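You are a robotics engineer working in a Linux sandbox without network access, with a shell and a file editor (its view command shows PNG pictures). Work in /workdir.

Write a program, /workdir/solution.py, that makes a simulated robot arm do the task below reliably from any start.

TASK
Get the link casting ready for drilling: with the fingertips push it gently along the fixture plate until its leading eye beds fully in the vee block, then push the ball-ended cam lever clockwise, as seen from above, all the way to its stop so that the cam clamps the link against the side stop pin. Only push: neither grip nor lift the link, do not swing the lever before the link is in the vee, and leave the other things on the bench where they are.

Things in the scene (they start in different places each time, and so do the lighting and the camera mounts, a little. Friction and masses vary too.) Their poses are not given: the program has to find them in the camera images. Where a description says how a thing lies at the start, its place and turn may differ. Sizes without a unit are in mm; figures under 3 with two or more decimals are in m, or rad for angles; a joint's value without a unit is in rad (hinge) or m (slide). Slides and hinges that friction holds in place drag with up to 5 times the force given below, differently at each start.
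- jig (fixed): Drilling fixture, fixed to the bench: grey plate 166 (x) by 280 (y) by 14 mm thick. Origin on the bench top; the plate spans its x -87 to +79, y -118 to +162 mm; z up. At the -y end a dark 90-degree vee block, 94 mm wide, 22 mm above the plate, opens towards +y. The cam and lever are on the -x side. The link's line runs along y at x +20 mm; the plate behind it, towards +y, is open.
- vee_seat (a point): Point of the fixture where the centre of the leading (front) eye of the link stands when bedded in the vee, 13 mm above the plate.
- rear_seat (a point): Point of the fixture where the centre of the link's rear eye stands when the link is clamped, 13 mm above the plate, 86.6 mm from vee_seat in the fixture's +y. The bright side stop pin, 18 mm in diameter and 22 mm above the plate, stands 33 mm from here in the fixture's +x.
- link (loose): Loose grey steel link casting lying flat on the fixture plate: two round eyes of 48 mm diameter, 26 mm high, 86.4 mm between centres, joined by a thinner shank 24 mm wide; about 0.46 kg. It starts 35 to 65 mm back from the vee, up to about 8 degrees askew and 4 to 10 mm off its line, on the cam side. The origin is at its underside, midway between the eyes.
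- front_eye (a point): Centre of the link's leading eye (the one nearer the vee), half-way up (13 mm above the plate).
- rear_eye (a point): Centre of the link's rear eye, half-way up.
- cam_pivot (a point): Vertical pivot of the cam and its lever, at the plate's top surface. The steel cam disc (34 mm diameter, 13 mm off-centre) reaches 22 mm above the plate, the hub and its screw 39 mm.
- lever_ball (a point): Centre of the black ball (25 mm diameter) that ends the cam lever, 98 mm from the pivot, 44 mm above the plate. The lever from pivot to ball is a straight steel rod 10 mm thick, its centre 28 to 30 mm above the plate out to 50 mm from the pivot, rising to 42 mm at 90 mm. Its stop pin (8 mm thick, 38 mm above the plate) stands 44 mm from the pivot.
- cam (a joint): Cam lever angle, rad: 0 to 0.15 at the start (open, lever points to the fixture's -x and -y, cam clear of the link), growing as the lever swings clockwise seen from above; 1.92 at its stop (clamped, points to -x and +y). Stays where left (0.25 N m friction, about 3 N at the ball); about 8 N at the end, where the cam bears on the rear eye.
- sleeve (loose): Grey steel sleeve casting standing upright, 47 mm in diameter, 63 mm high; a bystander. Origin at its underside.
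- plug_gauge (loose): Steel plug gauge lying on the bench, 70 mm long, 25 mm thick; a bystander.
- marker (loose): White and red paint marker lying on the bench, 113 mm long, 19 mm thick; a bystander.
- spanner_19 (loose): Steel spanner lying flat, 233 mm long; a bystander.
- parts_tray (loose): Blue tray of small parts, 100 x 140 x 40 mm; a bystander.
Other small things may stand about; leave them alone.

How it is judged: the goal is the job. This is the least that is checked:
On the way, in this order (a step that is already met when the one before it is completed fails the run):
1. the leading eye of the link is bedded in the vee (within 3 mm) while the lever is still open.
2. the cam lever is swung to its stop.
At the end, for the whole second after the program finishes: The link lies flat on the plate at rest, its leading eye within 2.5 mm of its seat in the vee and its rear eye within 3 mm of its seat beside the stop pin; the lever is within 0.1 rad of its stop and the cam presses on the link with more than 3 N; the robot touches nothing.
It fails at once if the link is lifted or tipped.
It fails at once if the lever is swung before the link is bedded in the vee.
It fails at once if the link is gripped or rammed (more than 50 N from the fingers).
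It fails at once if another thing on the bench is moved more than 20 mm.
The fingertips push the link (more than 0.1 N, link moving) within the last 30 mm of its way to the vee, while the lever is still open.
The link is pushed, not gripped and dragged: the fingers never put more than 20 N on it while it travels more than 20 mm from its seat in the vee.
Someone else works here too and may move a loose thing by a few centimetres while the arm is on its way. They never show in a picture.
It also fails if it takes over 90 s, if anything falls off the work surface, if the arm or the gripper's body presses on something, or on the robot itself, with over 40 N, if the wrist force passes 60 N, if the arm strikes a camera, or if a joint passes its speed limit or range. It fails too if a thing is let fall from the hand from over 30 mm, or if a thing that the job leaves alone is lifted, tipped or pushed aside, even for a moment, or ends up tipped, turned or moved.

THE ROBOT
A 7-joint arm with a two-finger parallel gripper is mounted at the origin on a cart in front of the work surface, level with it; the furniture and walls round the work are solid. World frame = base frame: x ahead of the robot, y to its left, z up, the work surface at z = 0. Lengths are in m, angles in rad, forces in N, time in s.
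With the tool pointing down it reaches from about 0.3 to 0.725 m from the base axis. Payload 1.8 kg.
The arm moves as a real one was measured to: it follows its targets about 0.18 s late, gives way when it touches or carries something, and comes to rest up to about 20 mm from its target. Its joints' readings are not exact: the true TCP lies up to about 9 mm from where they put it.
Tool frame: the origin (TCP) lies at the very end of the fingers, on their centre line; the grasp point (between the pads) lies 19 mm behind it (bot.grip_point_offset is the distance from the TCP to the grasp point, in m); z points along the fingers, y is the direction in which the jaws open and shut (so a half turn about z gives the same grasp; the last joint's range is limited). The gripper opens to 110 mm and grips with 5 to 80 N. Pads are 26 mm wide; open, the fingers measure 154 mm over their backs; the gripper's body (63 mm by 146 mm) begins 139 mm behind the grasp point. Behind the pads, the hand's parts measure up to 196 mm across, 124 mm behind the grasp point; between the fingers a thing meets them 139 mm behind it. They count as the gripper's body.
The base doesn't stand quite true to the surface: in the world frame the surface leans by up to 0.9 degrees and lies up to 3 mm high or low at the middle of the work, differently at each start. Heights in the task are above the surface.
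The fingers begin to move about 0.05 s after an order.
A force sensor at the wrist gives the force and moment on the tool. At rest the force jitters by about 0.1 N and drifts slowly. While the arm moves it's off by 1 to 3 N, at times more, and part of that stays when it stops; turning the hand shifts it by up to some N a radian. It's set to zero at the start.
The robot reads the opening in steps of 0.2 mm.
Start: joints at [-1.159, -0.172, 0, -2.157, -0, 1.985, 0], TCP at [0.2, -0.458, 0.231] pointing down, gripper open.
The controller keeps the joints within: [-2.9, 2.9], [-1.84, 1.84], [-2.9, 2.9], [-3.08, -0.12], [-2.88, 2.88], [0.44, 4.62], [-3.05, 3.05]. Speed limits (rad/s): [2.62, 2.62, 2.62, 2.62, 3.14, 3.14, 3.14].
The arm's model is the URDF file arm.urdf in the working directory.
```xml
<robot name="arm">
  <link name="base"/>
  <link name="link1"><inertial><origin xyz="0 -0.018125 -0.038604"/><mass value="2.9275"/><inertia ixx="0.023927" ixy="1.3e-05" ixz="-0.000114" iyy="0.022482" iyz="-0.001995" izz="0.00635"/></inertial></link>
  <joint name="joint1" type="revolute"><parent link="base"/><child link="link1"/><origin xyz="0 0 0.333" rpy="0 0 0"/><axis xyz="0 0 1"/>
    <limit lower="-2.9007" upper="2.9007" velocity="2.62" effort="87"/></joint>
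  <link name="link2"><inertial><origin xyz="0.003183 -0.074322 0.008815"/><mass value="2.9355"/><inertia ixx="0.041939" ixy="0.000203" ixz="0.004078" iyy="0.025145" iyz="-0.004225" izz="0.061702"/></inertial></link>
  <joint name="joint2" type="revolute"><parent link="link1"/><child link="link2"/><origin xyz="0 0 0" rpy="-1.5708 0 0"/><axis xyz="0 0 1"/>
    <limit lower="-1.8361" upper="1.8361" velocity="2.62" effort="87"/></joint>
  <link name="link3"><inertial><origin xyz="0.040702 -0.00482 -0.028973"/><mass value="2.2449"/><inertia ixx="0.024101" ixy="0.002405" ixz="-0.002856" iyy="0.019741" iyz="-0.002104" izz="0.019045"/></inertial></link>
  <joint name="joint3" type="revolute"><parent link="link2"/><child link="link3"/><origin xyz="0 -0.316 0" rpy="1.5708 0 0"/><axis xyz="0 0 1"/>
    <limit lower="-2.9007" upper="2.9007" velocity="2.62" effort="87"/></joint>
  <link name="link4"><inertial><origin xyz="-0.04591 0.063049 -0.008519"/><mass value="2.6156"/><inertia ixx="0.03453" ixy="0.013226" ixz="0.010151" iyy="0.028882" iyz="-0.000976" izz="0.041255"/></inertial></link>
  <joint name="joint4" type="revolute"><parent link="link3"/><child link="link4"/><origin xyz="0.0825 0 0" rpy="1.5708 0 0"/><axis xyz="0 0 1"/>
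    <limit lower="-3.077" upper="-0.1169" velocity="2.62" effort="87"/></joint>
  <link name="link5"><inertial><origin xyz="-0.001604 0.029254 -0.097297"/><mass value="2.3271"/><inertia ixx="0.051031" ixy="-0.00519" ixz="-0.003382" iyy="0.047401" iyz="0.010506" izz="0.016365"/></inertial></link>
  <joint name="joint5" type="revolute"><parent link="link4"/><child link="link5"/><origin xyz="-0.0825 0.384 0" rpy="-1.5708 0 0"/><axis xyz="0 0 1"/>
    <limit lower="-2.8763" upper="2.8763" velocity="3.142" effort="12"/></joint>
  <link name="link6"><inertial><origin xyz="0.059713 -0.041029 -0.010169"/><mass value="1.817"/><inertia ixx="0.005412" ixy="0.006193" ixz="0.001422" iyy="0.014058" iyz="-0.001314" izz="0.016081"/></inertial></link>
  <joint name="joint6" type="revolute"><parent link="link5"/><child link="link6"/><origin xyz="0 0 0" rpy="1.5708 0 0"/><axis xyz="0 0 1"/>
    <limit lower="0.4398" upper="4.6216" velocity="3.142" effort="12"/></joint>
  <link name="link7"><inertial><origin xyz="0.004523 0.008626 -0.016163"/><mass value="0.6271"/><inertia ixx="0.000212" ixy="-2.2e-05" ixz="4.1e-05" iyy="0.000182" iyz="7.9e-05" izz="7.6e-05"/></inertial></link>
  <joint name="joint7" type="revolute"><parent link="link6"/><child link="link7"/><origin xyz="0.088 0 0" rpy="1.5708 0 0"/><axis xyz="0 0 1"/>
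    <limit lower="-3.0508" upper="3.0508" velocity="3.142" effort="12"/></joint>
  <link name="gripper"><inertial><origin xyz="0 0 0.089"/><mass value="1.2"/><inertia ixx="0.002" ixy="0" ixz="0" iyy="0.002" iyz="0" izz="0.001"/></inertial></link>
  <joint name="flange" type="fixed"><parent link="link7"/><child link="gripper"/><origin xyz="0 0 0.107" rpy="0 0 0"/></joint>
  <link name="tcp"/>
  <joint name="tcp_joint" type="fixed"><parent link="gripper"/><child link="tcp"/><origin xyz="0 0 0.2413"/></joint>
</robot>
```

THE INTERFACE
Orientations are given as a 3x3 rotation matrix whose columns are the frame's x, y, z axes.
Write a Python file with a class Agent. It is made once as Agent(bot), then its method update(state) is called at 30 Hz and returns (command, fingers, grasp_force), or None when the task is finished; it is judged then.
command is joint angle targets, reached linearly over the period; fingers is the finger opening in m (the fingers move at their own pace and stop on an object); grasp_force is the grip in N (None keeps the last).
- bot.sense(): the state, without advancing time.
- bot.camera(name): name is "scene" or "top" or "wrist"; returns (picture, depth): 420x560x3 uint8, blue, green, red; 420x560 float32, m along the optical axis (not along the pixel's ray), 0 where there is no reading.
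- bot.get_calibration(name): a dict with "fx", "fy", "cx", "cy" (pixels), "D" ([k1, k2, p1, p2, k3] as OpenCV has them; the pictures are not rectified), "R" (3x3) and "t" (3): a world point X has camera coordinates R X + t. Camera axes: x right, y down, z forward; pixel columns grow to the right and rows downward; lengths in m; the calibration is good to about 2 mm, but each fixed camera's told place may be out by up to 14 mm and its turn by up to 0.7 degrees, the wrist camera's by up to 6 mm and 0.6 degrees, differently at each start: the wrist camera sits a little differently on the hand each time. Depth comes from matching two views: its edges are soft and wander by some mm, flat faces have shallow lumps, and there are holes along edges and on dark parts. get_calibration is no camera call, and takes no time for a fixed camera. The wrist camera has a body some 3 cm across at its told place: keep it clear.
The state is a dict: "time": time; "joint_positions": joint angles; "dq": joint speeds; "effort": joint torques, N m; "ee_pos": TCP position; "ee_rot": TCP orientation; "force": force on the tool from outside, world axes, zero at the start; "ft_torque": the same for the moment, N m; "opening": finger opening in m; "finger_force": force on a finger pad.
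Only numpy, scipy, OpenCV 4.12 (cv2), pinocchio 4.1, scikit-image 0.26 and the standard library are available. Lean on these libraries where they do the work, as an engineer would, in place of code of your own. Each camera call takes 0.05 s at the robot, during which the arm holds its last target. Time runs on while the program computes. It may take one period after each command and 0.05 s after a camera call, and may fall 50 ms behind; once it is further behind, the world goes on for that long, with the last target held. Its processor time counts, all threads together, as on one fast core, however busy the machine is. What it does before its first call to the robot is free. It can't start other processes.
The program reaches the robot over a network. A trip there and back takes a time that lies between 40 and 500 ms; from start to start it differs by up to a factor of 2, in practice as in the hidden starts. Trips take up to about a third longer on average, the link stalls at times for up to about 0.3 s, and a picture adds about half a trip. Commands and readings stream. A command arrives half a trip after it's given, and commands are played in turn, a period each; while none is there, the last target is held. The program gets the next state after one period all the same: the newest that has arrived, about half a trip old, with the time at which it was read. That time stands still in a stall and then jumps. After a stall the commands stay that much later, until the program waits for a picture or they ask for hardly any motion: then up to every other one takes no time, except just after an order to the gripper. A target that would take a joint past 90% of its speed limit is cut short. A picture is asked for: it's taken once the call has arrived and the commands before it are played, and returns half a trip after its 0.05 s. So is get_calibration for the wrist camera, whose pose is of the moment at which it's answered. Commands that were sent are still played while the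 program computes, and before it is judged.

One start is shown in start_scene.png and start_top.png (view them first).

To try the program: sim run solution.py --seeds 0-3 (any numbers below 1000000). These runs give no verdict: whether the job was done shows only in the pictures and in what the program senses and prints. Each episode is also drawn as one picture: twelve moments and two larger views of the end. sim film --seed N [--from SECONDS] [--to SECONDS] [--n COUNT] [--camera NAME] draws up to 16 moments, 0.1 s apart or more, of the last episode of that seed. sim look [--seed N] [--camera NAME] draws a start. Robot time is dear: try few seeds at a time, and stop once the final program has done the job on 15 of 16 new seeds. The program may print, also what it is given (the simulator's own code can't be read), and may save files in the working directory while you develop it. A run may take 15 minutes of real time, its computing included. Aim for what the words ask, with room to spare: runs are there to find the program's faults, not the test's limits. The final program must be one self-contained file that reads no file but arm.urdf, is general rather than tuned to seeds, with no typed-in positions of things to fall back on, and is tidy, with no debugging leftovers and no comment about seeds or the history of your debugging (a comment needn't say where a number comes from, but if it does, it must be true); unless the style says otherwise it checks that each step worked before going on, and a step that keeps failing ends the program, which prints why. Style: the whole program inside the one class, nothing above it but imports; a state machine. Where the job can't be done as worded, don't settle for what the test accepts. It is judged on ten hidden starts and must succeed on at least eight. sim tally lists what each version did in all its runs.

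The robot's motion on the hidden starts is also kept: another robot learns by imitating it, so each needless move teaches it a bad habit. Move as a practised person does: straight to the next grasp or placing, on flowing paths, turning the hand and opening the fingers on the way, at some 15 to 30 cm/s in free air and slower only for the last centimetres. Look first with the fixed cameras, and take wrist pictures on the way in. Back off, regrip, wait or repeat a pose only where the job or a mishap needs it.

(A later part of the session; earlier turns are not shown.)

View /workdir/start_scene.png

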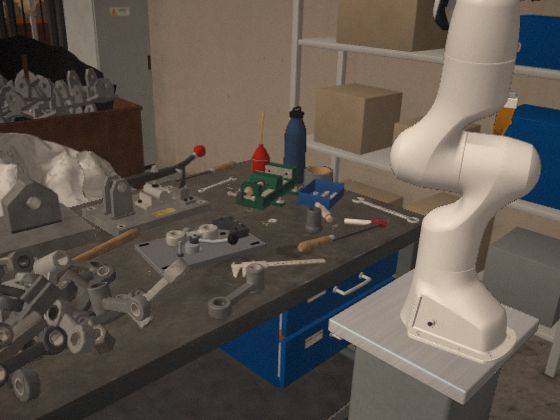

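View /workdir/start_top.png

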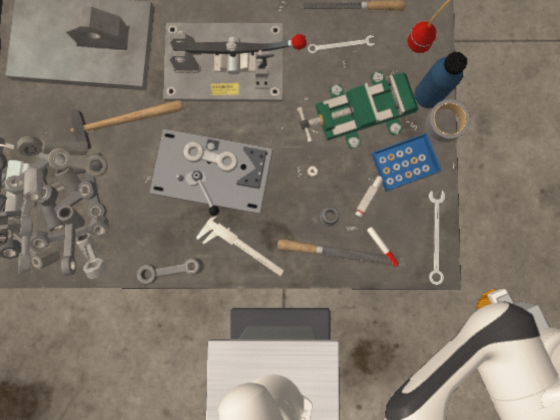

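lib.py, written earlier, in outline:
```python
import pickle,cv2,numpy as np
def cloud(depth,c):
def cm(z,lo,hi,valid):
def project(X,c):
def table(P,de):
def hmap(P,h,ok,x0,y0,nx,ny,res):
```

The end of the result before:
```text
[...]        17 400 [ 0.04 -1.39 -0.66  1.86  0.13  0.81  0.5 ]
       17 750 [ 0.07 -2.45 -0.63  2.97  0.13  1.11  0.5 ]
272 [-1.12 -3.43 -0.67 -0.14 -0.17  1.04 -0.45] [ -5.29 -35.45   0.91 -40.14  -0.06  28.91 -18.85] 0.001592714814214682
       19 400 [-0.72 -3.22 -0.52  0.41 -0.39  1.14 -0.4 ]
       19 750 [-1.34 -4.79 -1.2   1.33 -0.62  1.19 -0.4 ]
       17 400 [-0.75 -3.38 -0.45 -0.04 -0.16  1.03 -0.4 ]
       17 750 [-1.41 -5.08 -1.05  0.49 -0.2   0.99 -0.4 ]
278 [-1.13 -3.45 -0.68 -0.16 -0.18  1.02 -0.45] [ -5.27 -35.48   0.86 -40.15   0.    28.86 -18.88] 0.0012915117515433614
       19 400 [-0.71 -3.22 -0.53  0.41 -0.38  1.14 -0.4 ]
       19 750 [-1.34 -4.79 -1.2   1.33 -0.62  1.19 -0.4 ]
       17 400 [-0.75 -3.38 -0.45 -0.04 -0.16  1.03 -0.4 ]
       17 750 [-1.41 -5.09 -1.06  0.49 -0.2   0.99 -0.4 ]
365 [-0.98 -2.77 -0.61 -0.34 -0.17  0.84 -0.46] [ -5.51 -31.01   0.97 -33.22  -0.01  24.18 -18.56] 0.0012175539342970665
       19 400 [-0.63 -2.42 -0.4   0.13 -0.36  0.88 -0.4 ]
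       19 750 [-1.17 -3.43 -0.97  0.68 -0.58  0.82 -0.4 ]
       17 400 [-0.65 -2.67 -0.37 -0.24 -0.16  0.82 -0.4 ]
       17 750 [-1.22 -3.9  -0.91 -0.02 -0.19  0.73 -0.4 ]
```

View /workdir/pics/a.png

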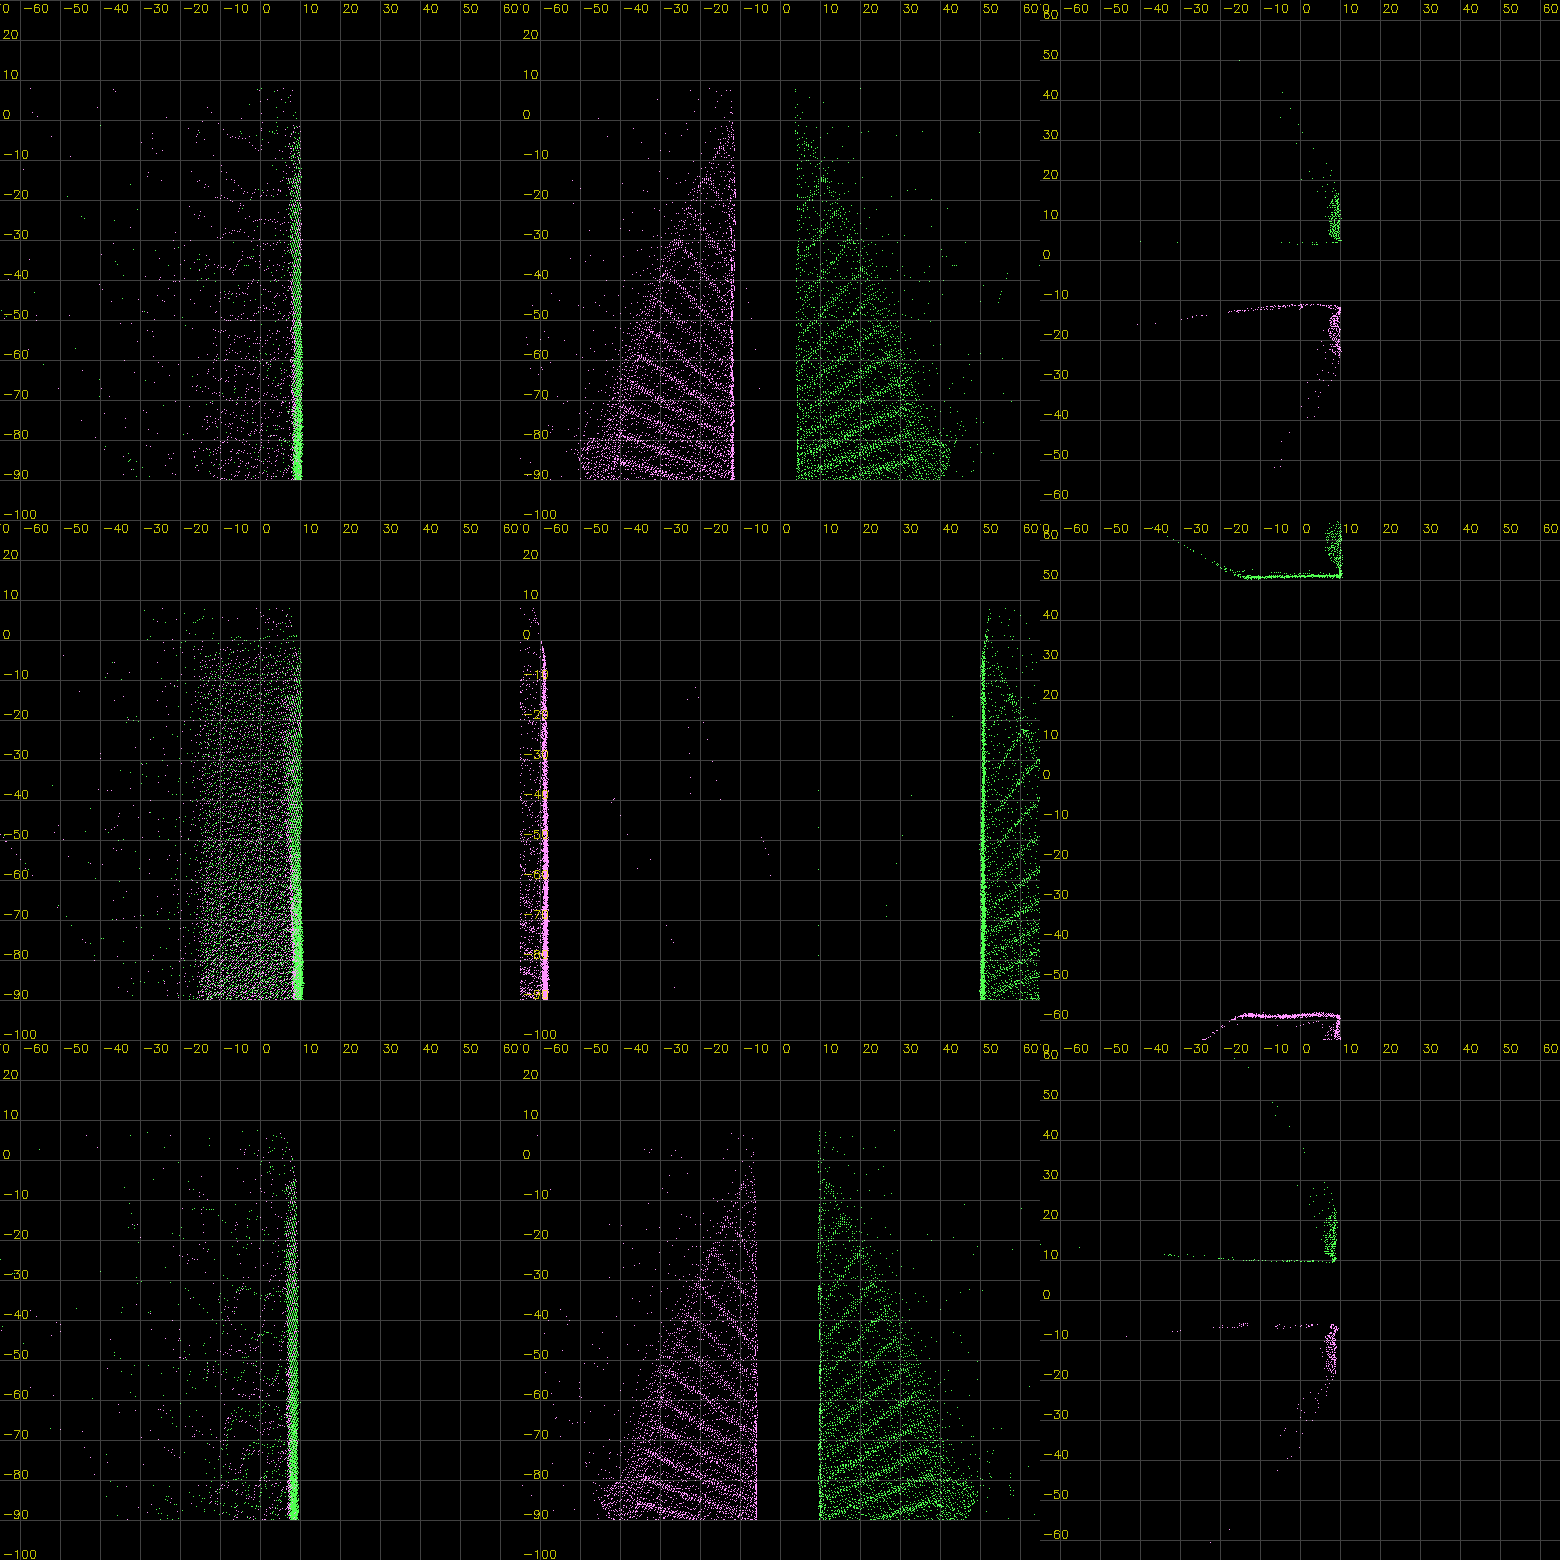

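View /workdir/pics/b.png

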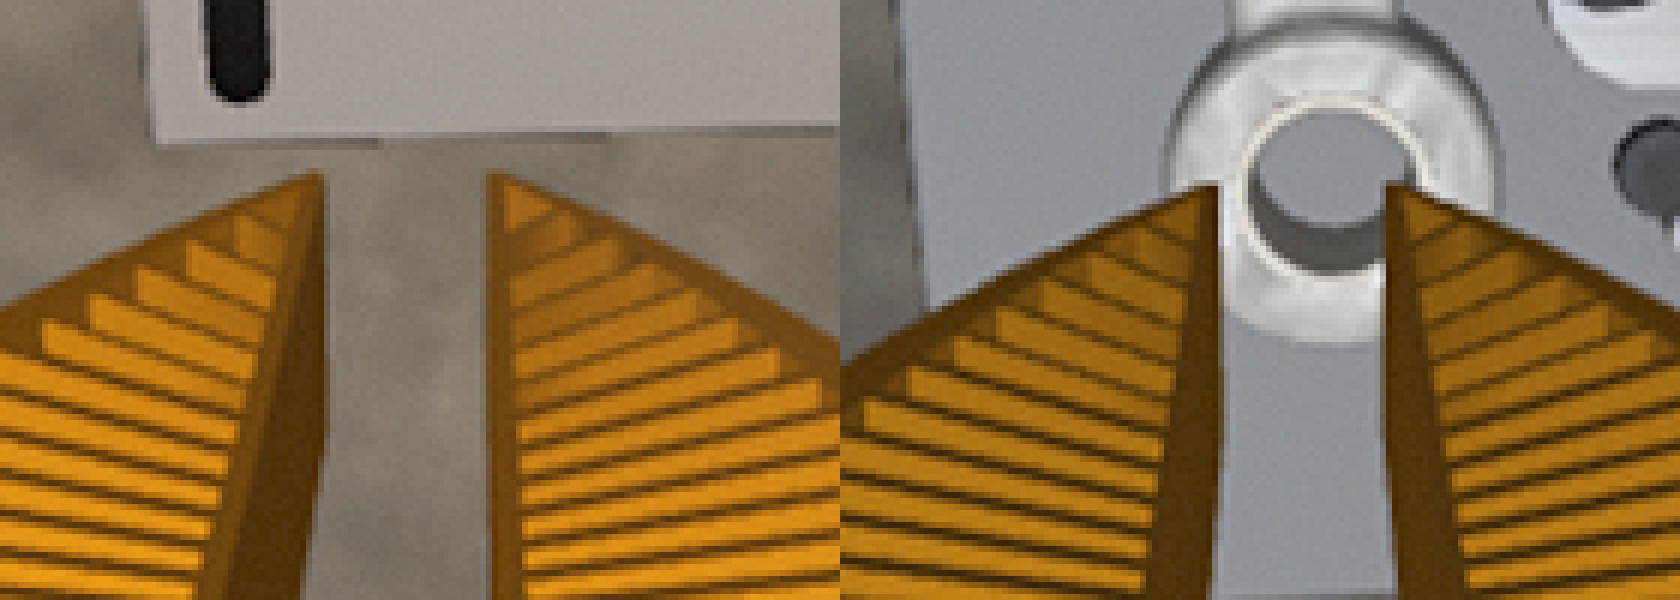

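```bash
cd /workdir; cat > v.py <<'E'
from lib import *
import pinocchio as pin
from scipy.signal import savgol_filter
np.set_printoptions(suppress=True,linewidth=200,precision=2)
ims=[]
for k in (0,1):
    log,pics=pickle.load(open(f'data/f{k}.pkl','rb')); r=[]
    for n,st,im,de,c in [p for p in pics if p[0]!='scene'][::2]:
        P=cloud(de,c); s,n=hmap(P,P[...,2],de>0,.4,-.05,130,150,.003); r.append(grid(cm(s/(n+1e-9),0,.07,n>0),400,-50,3,4,50))
    ims.append(np.hstack(r))
cv2.imwrite('pics/a.png',np.vstack(ims))
m=pin.buildModelFromUrdf('arm.urdf'); d=m.createData(); fl=m.getFrameId('gripper')
for k in (0,1):
    log,pics=pickle.load(open(f'data/f{k}.pkl','rb'))
    t=np.array([l[0]['time'] for l in log]); _,ix=np.unique(t,return_index=True); print('dt',np.unique(np.diff(t).round(3),return_counts=True))
    t=t[ix]; q,dq,ef=[np.array([log[i][0][n] for i in ix]) for n in ('joint_positions','dq','effort')]
    dd=savgol_filter(np.gradient(dq,t,axis=0),5,1,axis=0)
    res=np.array([ef[i]-pin.rnea(m,d,q[i],dq[i],dd[i]) for i in range(len(t))]); g=np.array([pin.computeGeneralizedGravity(m,d,x).copy() for x in q])
    for j in (0,1,3,5,6):
        ok=abs(dq[:,j])>.012; A=np.c_[np.sign(dq[:,j]),dq[:,j],dd[:,j],np.ones(len(t))][ok]; w=np.linalg.lstsq(A,res[ok,j],rcond=None)[0]; print(j,ok.sum(),w,(A@w-res[ok,j]).std().round(3))
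    if k==0:
        for i in range(0,len(t),7): print(round(t[i],2),dq[i],res[i])
E
python v.py
```

View /workdir/pics/a.png

```text
dt (array([0.  , 0.02, 0.03, 0.03, 0.04, 0.05, 0.07, 0.43, 0.48, 0.49, 0.53]), array([  1,   8,  57, 242,  50,  11,   1,   1,   1,   1,   1]))
0 174 [ 0.84  0.05  0.4  -0.27] 0.177
1 163 [ 1.06  0.32  0.54 -1.47] 0.332
3 182 [ 1.06 -0.07  0.07  0.94] 0.09
5 85 [0.76 0.32 0.02 0.16] 0.082
6 194 [ 0.46 -0.04  0.03  0.01] 0.016
0.0 [-0. -0.  0.  0.  0.  0.  0.] [ 0.41 -0.46  0.47  0.32  0.06  0.09 -0.05]
0.63 [ 0.    0.01 -0.    0.   -0.   -0.   -0.  ] [ 0.33 -0.21  0.35 -0.06  0.05  0.13 -0.06]
0.87 [ 0.    0.   -0.   -0.01 -0.   -0.   -0.  ] [ 0.99 -0.6   0.8  -0.28  0.11  0.11  0.05]
1.09 [ 0.1  -0.   -0.   -0.06 -0.   -0.    0.07] [ 1.24 -2.45  0.82 -0.32  0.3   0.25  0.51]
1.33 [ 0.28 -0.18  0.   -0.23 -0.   -0.    0.32] [ 1.15 -2.64  0.93 -0.28  0.29  0.5   0.49]
1.6 [ 0.51 -0.35  0.01 -0.37  0.   -0.    0.59] [ 1.46 -2.36  1.57 -0.3   0.35  0.71  0.48]
1.83 [ 0.67 -0.33  0.   -0.36  0.    0.03  0.78] [ 1.04 -2.01  0.99 -0.19  0.34  0.86  0.53]
2.07 [ 0.95 -0.22  0.02 -0.28 -0.    0.08  1.08] [ 0.76 -1.6   0.83 -0.13  0.38  0.86  0.47]
2.29 [ 1.05  0.01  0.   -0.09 -0.    0.15  1.18] [ 0.58 -0.57  0.71 -0.12  0.33  0.86  0.44]
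2.53 [0.97 0.24 0.   0.08 0.   0.22 1.09] [0.41 0.57 0.45 2.12 0.29 0.91 0.42]
2.77 [ 0.75  0.58  0.    0.47 -0.    0.11  0.87] [0.36 0.42 0.16 1.99 0.28 0.93 0.4 ]
3.0 [ 0.54  0.7   0.    0.67 -0.    0.    0.64] [ 0.35 -0.02  0.05  1.92  0.25  0.98  0.42]
3.23 [0.36 0.63 0.   0.66 0.   0.   0.44] [ 0.35 -0.28 -0.05  1.9   0.23  0.3   0.43]
3.46 [0.22 0.48 0.   0.55 0.   0.   0.27] [ 0.4  -0.37 -0.09  1.84  0.2  -0.63  0.46]
3.7 [ 0.11  0.29 -0.    0.37 -0.   -0.1   0.14] [ 0.36 -0.58 -0.29  1.92  0.17 -0.61  0.42]
3.93 [ 0.03  0.12  0.    0.17  0.   -0.05  0.04] [ 0.36 -0.56 -0.39  1.91  0.16 -0.61  0.47]
4.17 [ 0.    0.02 -0.    0.03 -0.   -0.01  0.  ] [ 0.17 -0.57 -0.6   2.04  0.15 -0.59  0.45]
4.4 [-0. -0. -0.  0.  0. -0.  0.] [ 0.16 -0.66 -0.6   2.06  0.15 -0.6   0.46]
4.63 [ 0.  0.  0. -0. -0. -0. -0.] [ 0.2  -0.59 -0.57  2.02  0.16 -0.62  0.46]
4.87 [-0.  0. -0.  0. -0. -0.  0.] [ 0.11 -0.59 -0.67  2.05  0.14 -0.61  0.47]
5.58 [-0. -0.  0. -0. -0.  0.  0.] [ 0.19 -0.59 -0.59  2.03  0.17 -0.61  0.47]
5.8 [ 0.02  0.03 -0.    0.   -0.   -0.    0.03] [ 0.37 -0.7  -0.49  2.07  0.2  -0.22  0.47]
6.04 [0.12 0.17 0.   0.01 0.   0.07 0.11] [ 0.51 -0.42 -0.33  2.08  0.22  1.22  0.46]
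6.28 [0.13 0.27 0.   0.04 0.   0.21 0.13] [ 0.29 -0.61 -0.32  2.08  0.16  1.06  0.44]
6.5 [ 0.04  0.15 -0.    0.06  0.    0.06  0.04] [ 0.29 -1.   -0.39  2.17  0.12  1.06  0.46]
6.74 [ 0.    0.   -0.01  0.03  0.   -0.    0.  ] [-0.26 -1.15 -0.82  1.92  0.14  0.87  0.44]
6.98 [-0. -0. -0.  0.  0.  0.  0.] [-0.21 -1.27 -0.78  1.96  0.15  0.86  0.45]
7.22 [-0.  0. -0. -0.  0.  0. -0.] [-0.21 -1.19 -0.8   1.91  0.14  0.84  0.44]
7.91 [ 0.  0. -0. -0.  0.  0.  0.] [-0.15 -1.22 -0.75  1.96  0.15  0.84  0.45]
8.15 [-0. -0.  0. -0. -0. -0. -0.] [-0.19 -1.31 -0.77  1.95  0.14  0.85  0.44]
8.38 [ 0.    0.   -0.01  0.   -0.    0.    0.  ] [-0.43 -1.26 -0.73  1.76  0.11  0.84  0.38]
8.62 [-0.01  0.   -0.03  0.    0.    0.    0.  ] [-1.13 -1.5  -0.72  1.36  0.06  0.85  0.16]
8.85 [-0.07 -0.   -0.    0.    0.    0.    0.  ] [-1.15 -1.66 -0.75  0.68 -0.09  0.84 -0.25]
9.08 [-0.09  0.   -0.   -0.   -0.    0.   -0.06] [-1.12 -2.05 -0.78  0.06 -0.16  0.83 -0.47]
9.32 [-0.08 -0.   -0.   -0.02  0.    0.   -0.08] [-1.05 -2.8  -0.71  0.04 -0.14  0.99 -0.46]
9.55 [-0.06 -0.    0.   -0.02 -0.    0.01 -0.06] [-1.07 -3.18 -0.74 -0.02 -0.13  1.09 -0.45]
9.77 [-0.03 -0.01 -0.   -0.02  0.    0.01 -0.03] [-1.13 -3.16 -0.69 -0.   -0.16  1.07 -0.46]
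10.02 [-0.   -0.01 -0.   -0.01 -0.    0.   -0.  ] [-1.04 -3.18 -0.63 -0.   -0.17  1.06 -0.46]
10.25 [-0. -0.  0. -0. -0.  0. -0.] [-0.97 -3.19 -0.56  0.03 -0.14  1.07 -0.43]
10.48 [ 0.  0. -0.  0.  0. -0.  0.] [-0.93 -3.19 -0.53  0.01 -0.16  1.07 -0.47]
10.71 [-0. -0.  0. -0.  0.  0.  0.] [-0.97 -3.16 -0.56 -0.01 -0.16  1.05 -0.44]
11.4 [ 0.  0.  0.  0. -0. -0.  0.] [-0.9  -3.2  -0.52  0.02 -0.14  1.07 -0.47]
11.63 [-0.   -0.   -0.   -0.01 -0.    0.   -0.09] [-0.97 -3.2  -0.55  0.   -0.14  1.08 -0.48]
11.86 [-0.   -0.06  0.   -0.07 -0.    0.01 -0.64] [-1.11 -3.08 -0.68 -0.15 -0.09  1.06 -0.52]
12.1 [-0.02 -0.18 -0.   -0.19 -0.    0.01 -1.4 ] [-1.15 -3.16 -0.77 -0.09  0.01  1.01 -0.44]
12.33 [-0.03 -0.25  0.   -0.25  0.    0.01 -1.7 ] [-1.14 -2.98 -0.81 -0.09  0.07  0.94 -0.37]
12.57 [-0.02 -0.23  0.   -0.23  0.    0.   -1.4 ] [-1.13 -2.69 -0.84 -0.14  0.07  0.88 -0.3 ]
12.8 [-0.01 -0.13 -0.   -0.13 -0.    0.01 -0.68] [-1.09 -2.55 -0.77 -0.13 -0.03  0.86 -0.32]
13.03 [-0.   -0.02  0.   -0.03  0.    0.01 -0.11] [-0.87 -2.6  -0.54 -0.12 -0.12  0.87 -0.43]
13.27 [-0.   -0.   -0.   -0.   -0.    0.01 -0.01] [-0.89 -2.35 -0.56 -0.17 -0.16  0.85 -0.46]
13.5 [ 0. -0.  0. -0.  0.  0. -0.] [-0.79 -2.46 -0.46 -0.16 -0.14  0.87 -0.47]
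13.73 [-0.  0.  0.  0.  0.  0. -0.] [-0.85 -2.42 -0.49 -0.18 -0.15  0.85 -0.47]
13.97 [-0.  0.  0. -0.  0.  0. -0.] [-0.84 -2.39 -0.49 -0.17 -0.15  0.86 -0.46]
14.2 [ 0.  0. -0. -0. -0. -0. -0.] [-0.81 -2.48 -0.45 -0.16 -0.13  0.87 -0.47]
dt (array([0.  , 0.02, 0.03, 0.03, 0.04, 0.05, 0.06, 0.1 , 0.37, 0.38, 0.41]), array([  2,   7,  86, 184,  83,   6,   1,   1,   1,   2,   1]))
0 175 [ 0.81  0.01  0.31 -0.46] 0.107
1 160 [ 0.99  0.21  0.54 -1.67] 0.407
3 182 [ 1.05 -0.09  0.06  0.82] 0.072
5 81 [0.77 0.25 0.02 0.13] 0.074
6 194 [ 0.46 -0.04  0.03  0.01] 0.014
```

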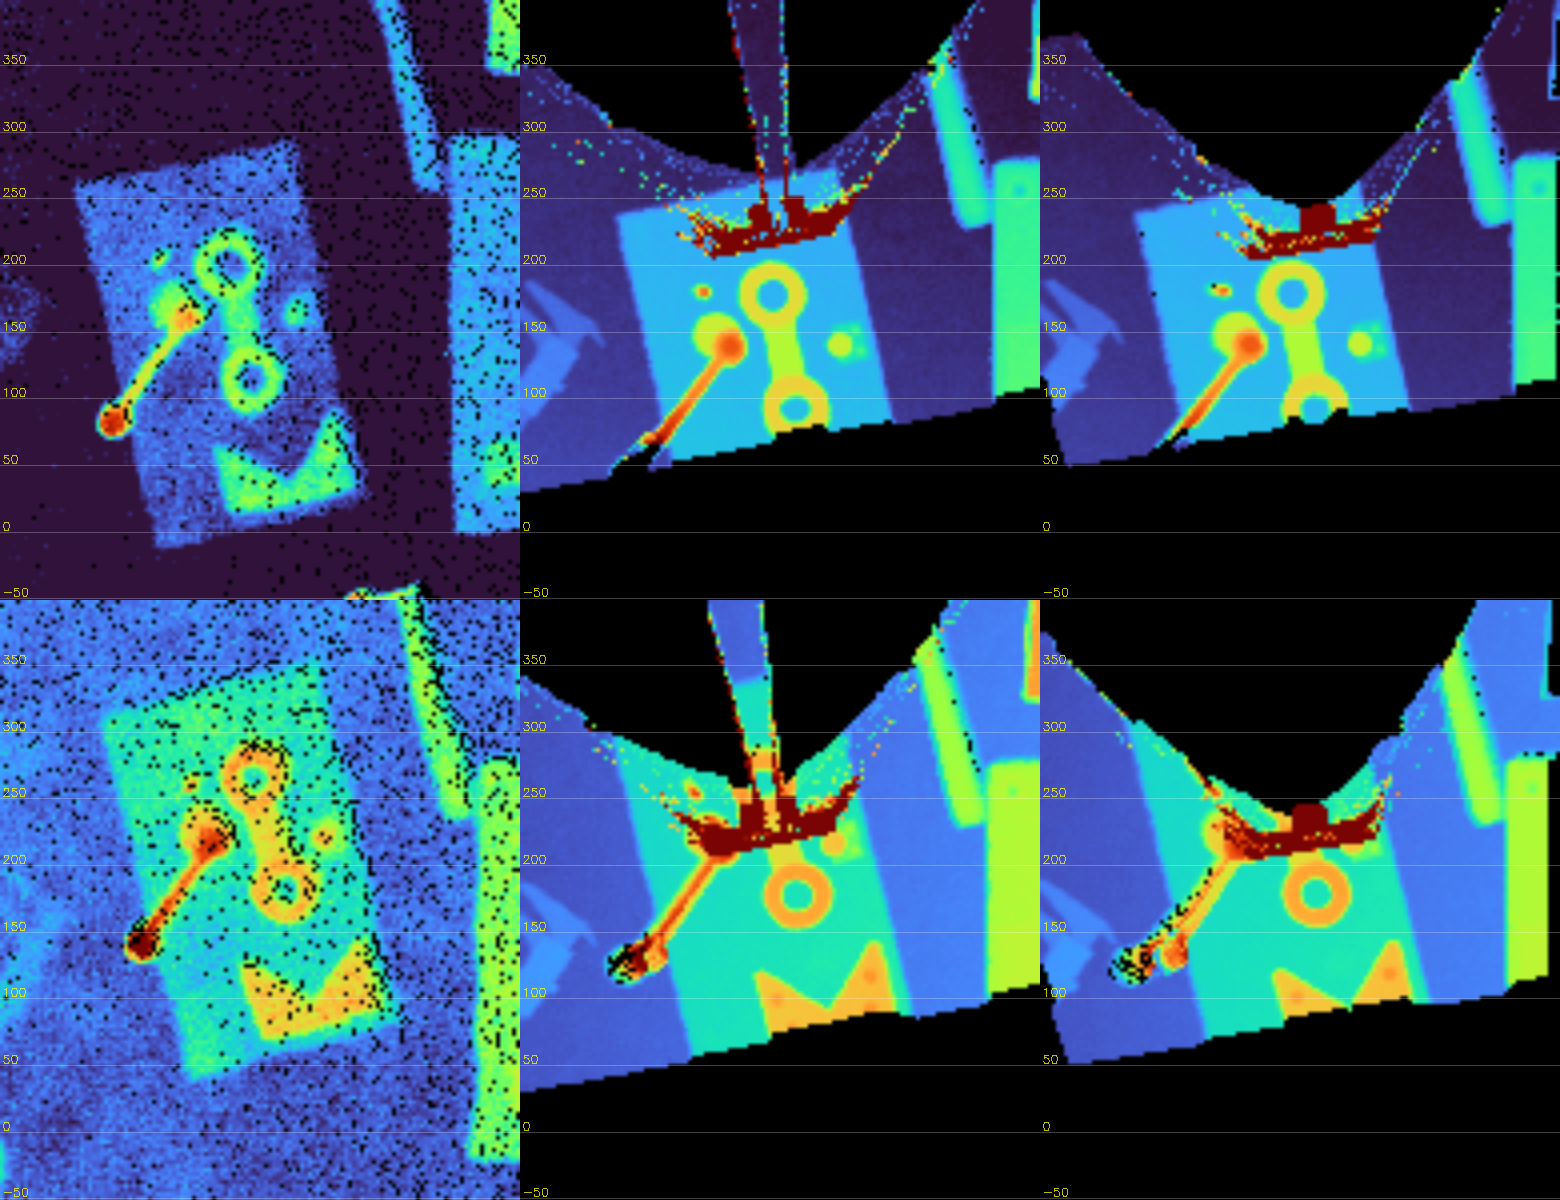

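```bash
cd /workdir; cat > v.py <<'E'
from lib import *
from skimage.measure import find_contours, CircleModel
from scipy.optimize import least_squares
from scipy import ndimage as ni
import pinocchio as pin
np.set_printoptions(suppress=True,linewidth=200,precision=2)
out=[]
for k,g in ((0,(.575,.095,.22)),(1,(.598,.175,.24))):
    log,pics=pickle.load(open(f'data/f{k}.pkl','rb'))
    _,st,im,de,c=[p for p in pics if p[0]=='wrist'][4]
    P=cloud(de,c); o=-c['R'].T@c['t']; ray=cloud(np.ones_like(de),c)-o
    R=cv2.Rodrigues(np.array([0,0,g[2]]))[0]; F=(P-[g[0],g[1],0])@R
    m=(de>0)&(abs(F[...,0])<.07)&(F[...,1]>-.1)&(F[...,1]<.15)&(P[...,2]<.06); Q=P[m]; A=np.c_[Q[:,:2],np.ones(len(Q))]; w=np.array([0,0,np.percentile(Q[:,2],35)])
    for t in (.006,.003,.002,.001): kk=abs(Q[:,2]-A@w)<t; w=np.linalg.lstsq(A[kk],Q[kk,2],rcond=None)[0]
    n=np.array([-w[0],-w[1],1]); n/=np.linalg.norm(n); h=(P[...,2]-P[...,:2]@w[:2]-w[2]); 
    h=h[tuple(ni.distance_transform_edt(de==0,return_indices=True)[1])]
    def frame(g):
        x=np.array([np.cos(g[2]),np.sin(g[2]),0]); x-=n*(x@n); x/=np.linalg.norm(x); return np.c_[x,np.cross(n,x),n],np.array([g[0],g[1],w@[g[0],g[1],1]])
    def edge(level,thr,g):
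        R,t=frame(g); C=np.vstack(find_contours(h,thr)); r=np.stack([ni.map_coordinates(ray[...,i],C.T,order=1) for i in range(3)],1)@R; oo=(o-t)@R
        return (oo+r*((level-oo[2])/r[:,2:]))[:,:2]*1000
    def res(g):
        E=edge(0,-.007,g); d=abs(E-[-4,22])-[83,140]; return d.max(1)
    g=np.array(g)
    for th in (20,6,3):
        ok=abs(res(g))<th; g=least_squares(lambda g:res(g)[ok],g,loss='soft_l1',x_scale=[.001,.001,.01],diff_step=1e-4).x
    print(g*1e3,w*1e3,res(g)[ok].mean(),res(g)[ok].std(),'bench',np.median(h[(h<-.007)&(h>-.02)])*1e3)
    R,t=frame(g); y,x=np.mgrid[:900,:660]/3000; r=[]
    for lv in (0,.022,.039):
        X=np.dstack([x-.12,y-.125,0*x+lv])@R.T+t; uv=project(X,c).astype(np.float32); r.append(grid(cv2.remap(im,uv[...,0],uv[...,1],cv2.INTER_CUBIC),-120,-125,1/3,1,10))
    X=np.dstack([x-.12,y-.125,0*x+.024])@R.T+t; uv=project(X,c).astype(np.float32); hh=cv2.remap(h,uv[...,0],uv[...,1],cv2.INTER_LINEAR)
    r[0]=grid(cm(hh,.01,.045,hh>-1),-120,-125,1/3,1,10)
    cv2.imwrite(f'pics/{"ab"[k]}.png',np.hstack(r))
    for nm,c0,rad,lv,th in (('pin',(53,33),16,.022,.018),('hub',(-26,51),17,.036,.031),('screw',(-26,51),12,.039,.037),('stop',(-37,93),10,.038,.025)):
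        E=edge(lv,th,g); E=E[np.hypot(*(E-c0).T)<rad]; M=CircleModel()
        if len(E)>5: M.estimate(E); print(nm,np.array(M.params))
m=pin.buildModelFromUrdf('arm.urdf'); d=m.createData(); fl=m.getFrameId('gripper')
for k in (0,1):
    log,pics=pickle.load(open(f'data/f{k}.pkl','rb'))
    for rng in (range(12,125),range(290,350)):
      best=[]
      for dl in np.arange(1,7,.25):
        A=[];b=[]
        for i in rng:
            st=log[i][0]; q=st['joint_positions']; dq=st['dq']; j=i-dl+(st['time']-np.median([log[x][0]['time']-(x-i)/30 for x in range(i-4,i+5)]))*30; a=int(j); qd=log[a][1]+(j-a)*(log[a+1][1]-log[a][1])
            J=pin.computeFrameJacobian(m,d,q,fl,pin.LOCAL_WORLD_ALIGNED); K=J.T@np.diag([400]*3+[15]*3)@J+np.diag([40,30,50,25,35,25,10]); D=J.T@np.diag([37]*3+[2]*3)@J+np.diag([4,6,5,5,3,2,1])
            b.append(st['effort']-pin.computeGeneralizedGravity(m,d,q)-K@(qd-q)+D@dq)
        best.append((np.std(b,0).sum(),dl,np.std(b,0),np.mean(b,0)))
      print(min(best,key=lambda x:x[0]))
E
python v.py
```

View /workdir/pics/a.png

```text
[585.75  98.22 225.1 ] [ -9.84 -12.27  24.03] -0.17909216093626137 0.6539323897480028 bench -13.860385985515428
pin [53.08 32.54  8.43]
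hub [-25.82  48.61  12.83]
screw [-26.79  48.79   7.57]
stop [-34.4   91.77   4.96]
[585.88 168.71 248.94] [ 3.05  3.38 20.01] -0.4228690716492147 0.609958160573446 bench -13.941499825401902
pin [53.12 31.54  8.31]
hub [-25.05  47.19  12.45]
screw [-25.87  47.42   7.27]
stop [-34.12  90.83   5.19]
(np.float64(1.917940407227591), np.float64(6.75), array([0.83, 0.24, 0.45, 0.25, 0.05, 0.04, 0.05]), array([-0.47,  0.03,  0.07, -0.11,  0.03,  0.01, -0.07]))
(np.float64(0.28088376454056313), np.float64(6.25), array([0.04, 0.06, 0.03, 0.06, 0.02, 0.02, 0.05]), array([-0.15,  0.26, -0.09,  0.13, -0.01,  0.04, -0.12]))
(np.float64(0.9435411632545331), np.float64(6.5), array([0.2 , 0.22, 0.28, 0.1 , 0.04, 0.05, 0.06]), array([-0.1 , -0.01,  0.19, -0.04,  0.06,  0.02,  0.  ]))
(np.float64(0.4789118549148807), np.float64(5.25), array([0.06, 0.1 , 0.07, 0.07, 0.05, 0.01, 0.12]), array([-0.32, -0.01, -0.23, -0.04, -0.01, -0.  , -0.09]))
/workdir/v.py:35: FutureWarning: Calling ``CircleModel()`` (without arguments) has been deprecated since version 0.26 and will be removed in version 2.2; see help for ``CircleModel``.
  E=edge(lv,th,g); E=E[np.hypot(*(E-c0).T)<rad]; M=CircleModel()
/workdir/v.py:36: FutureWarning: `estimate` is deprecated since version 0.26 and will be removed in version 2.2. Please use `CircleModel.from_estimate` class constructor instead.
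  if len(E)>5: M.estimate(E); print(nm,np.array(M.params))
/workdir/v.py:36: FutureWarning: `params` is deprecated since version 0.26 and will be removed in version 2.2. `params` attribute deprecated; use `center, radius` attributes instead.
  if len(E)>5: M.estimate(E); print(nm,np.array(M.params))
```

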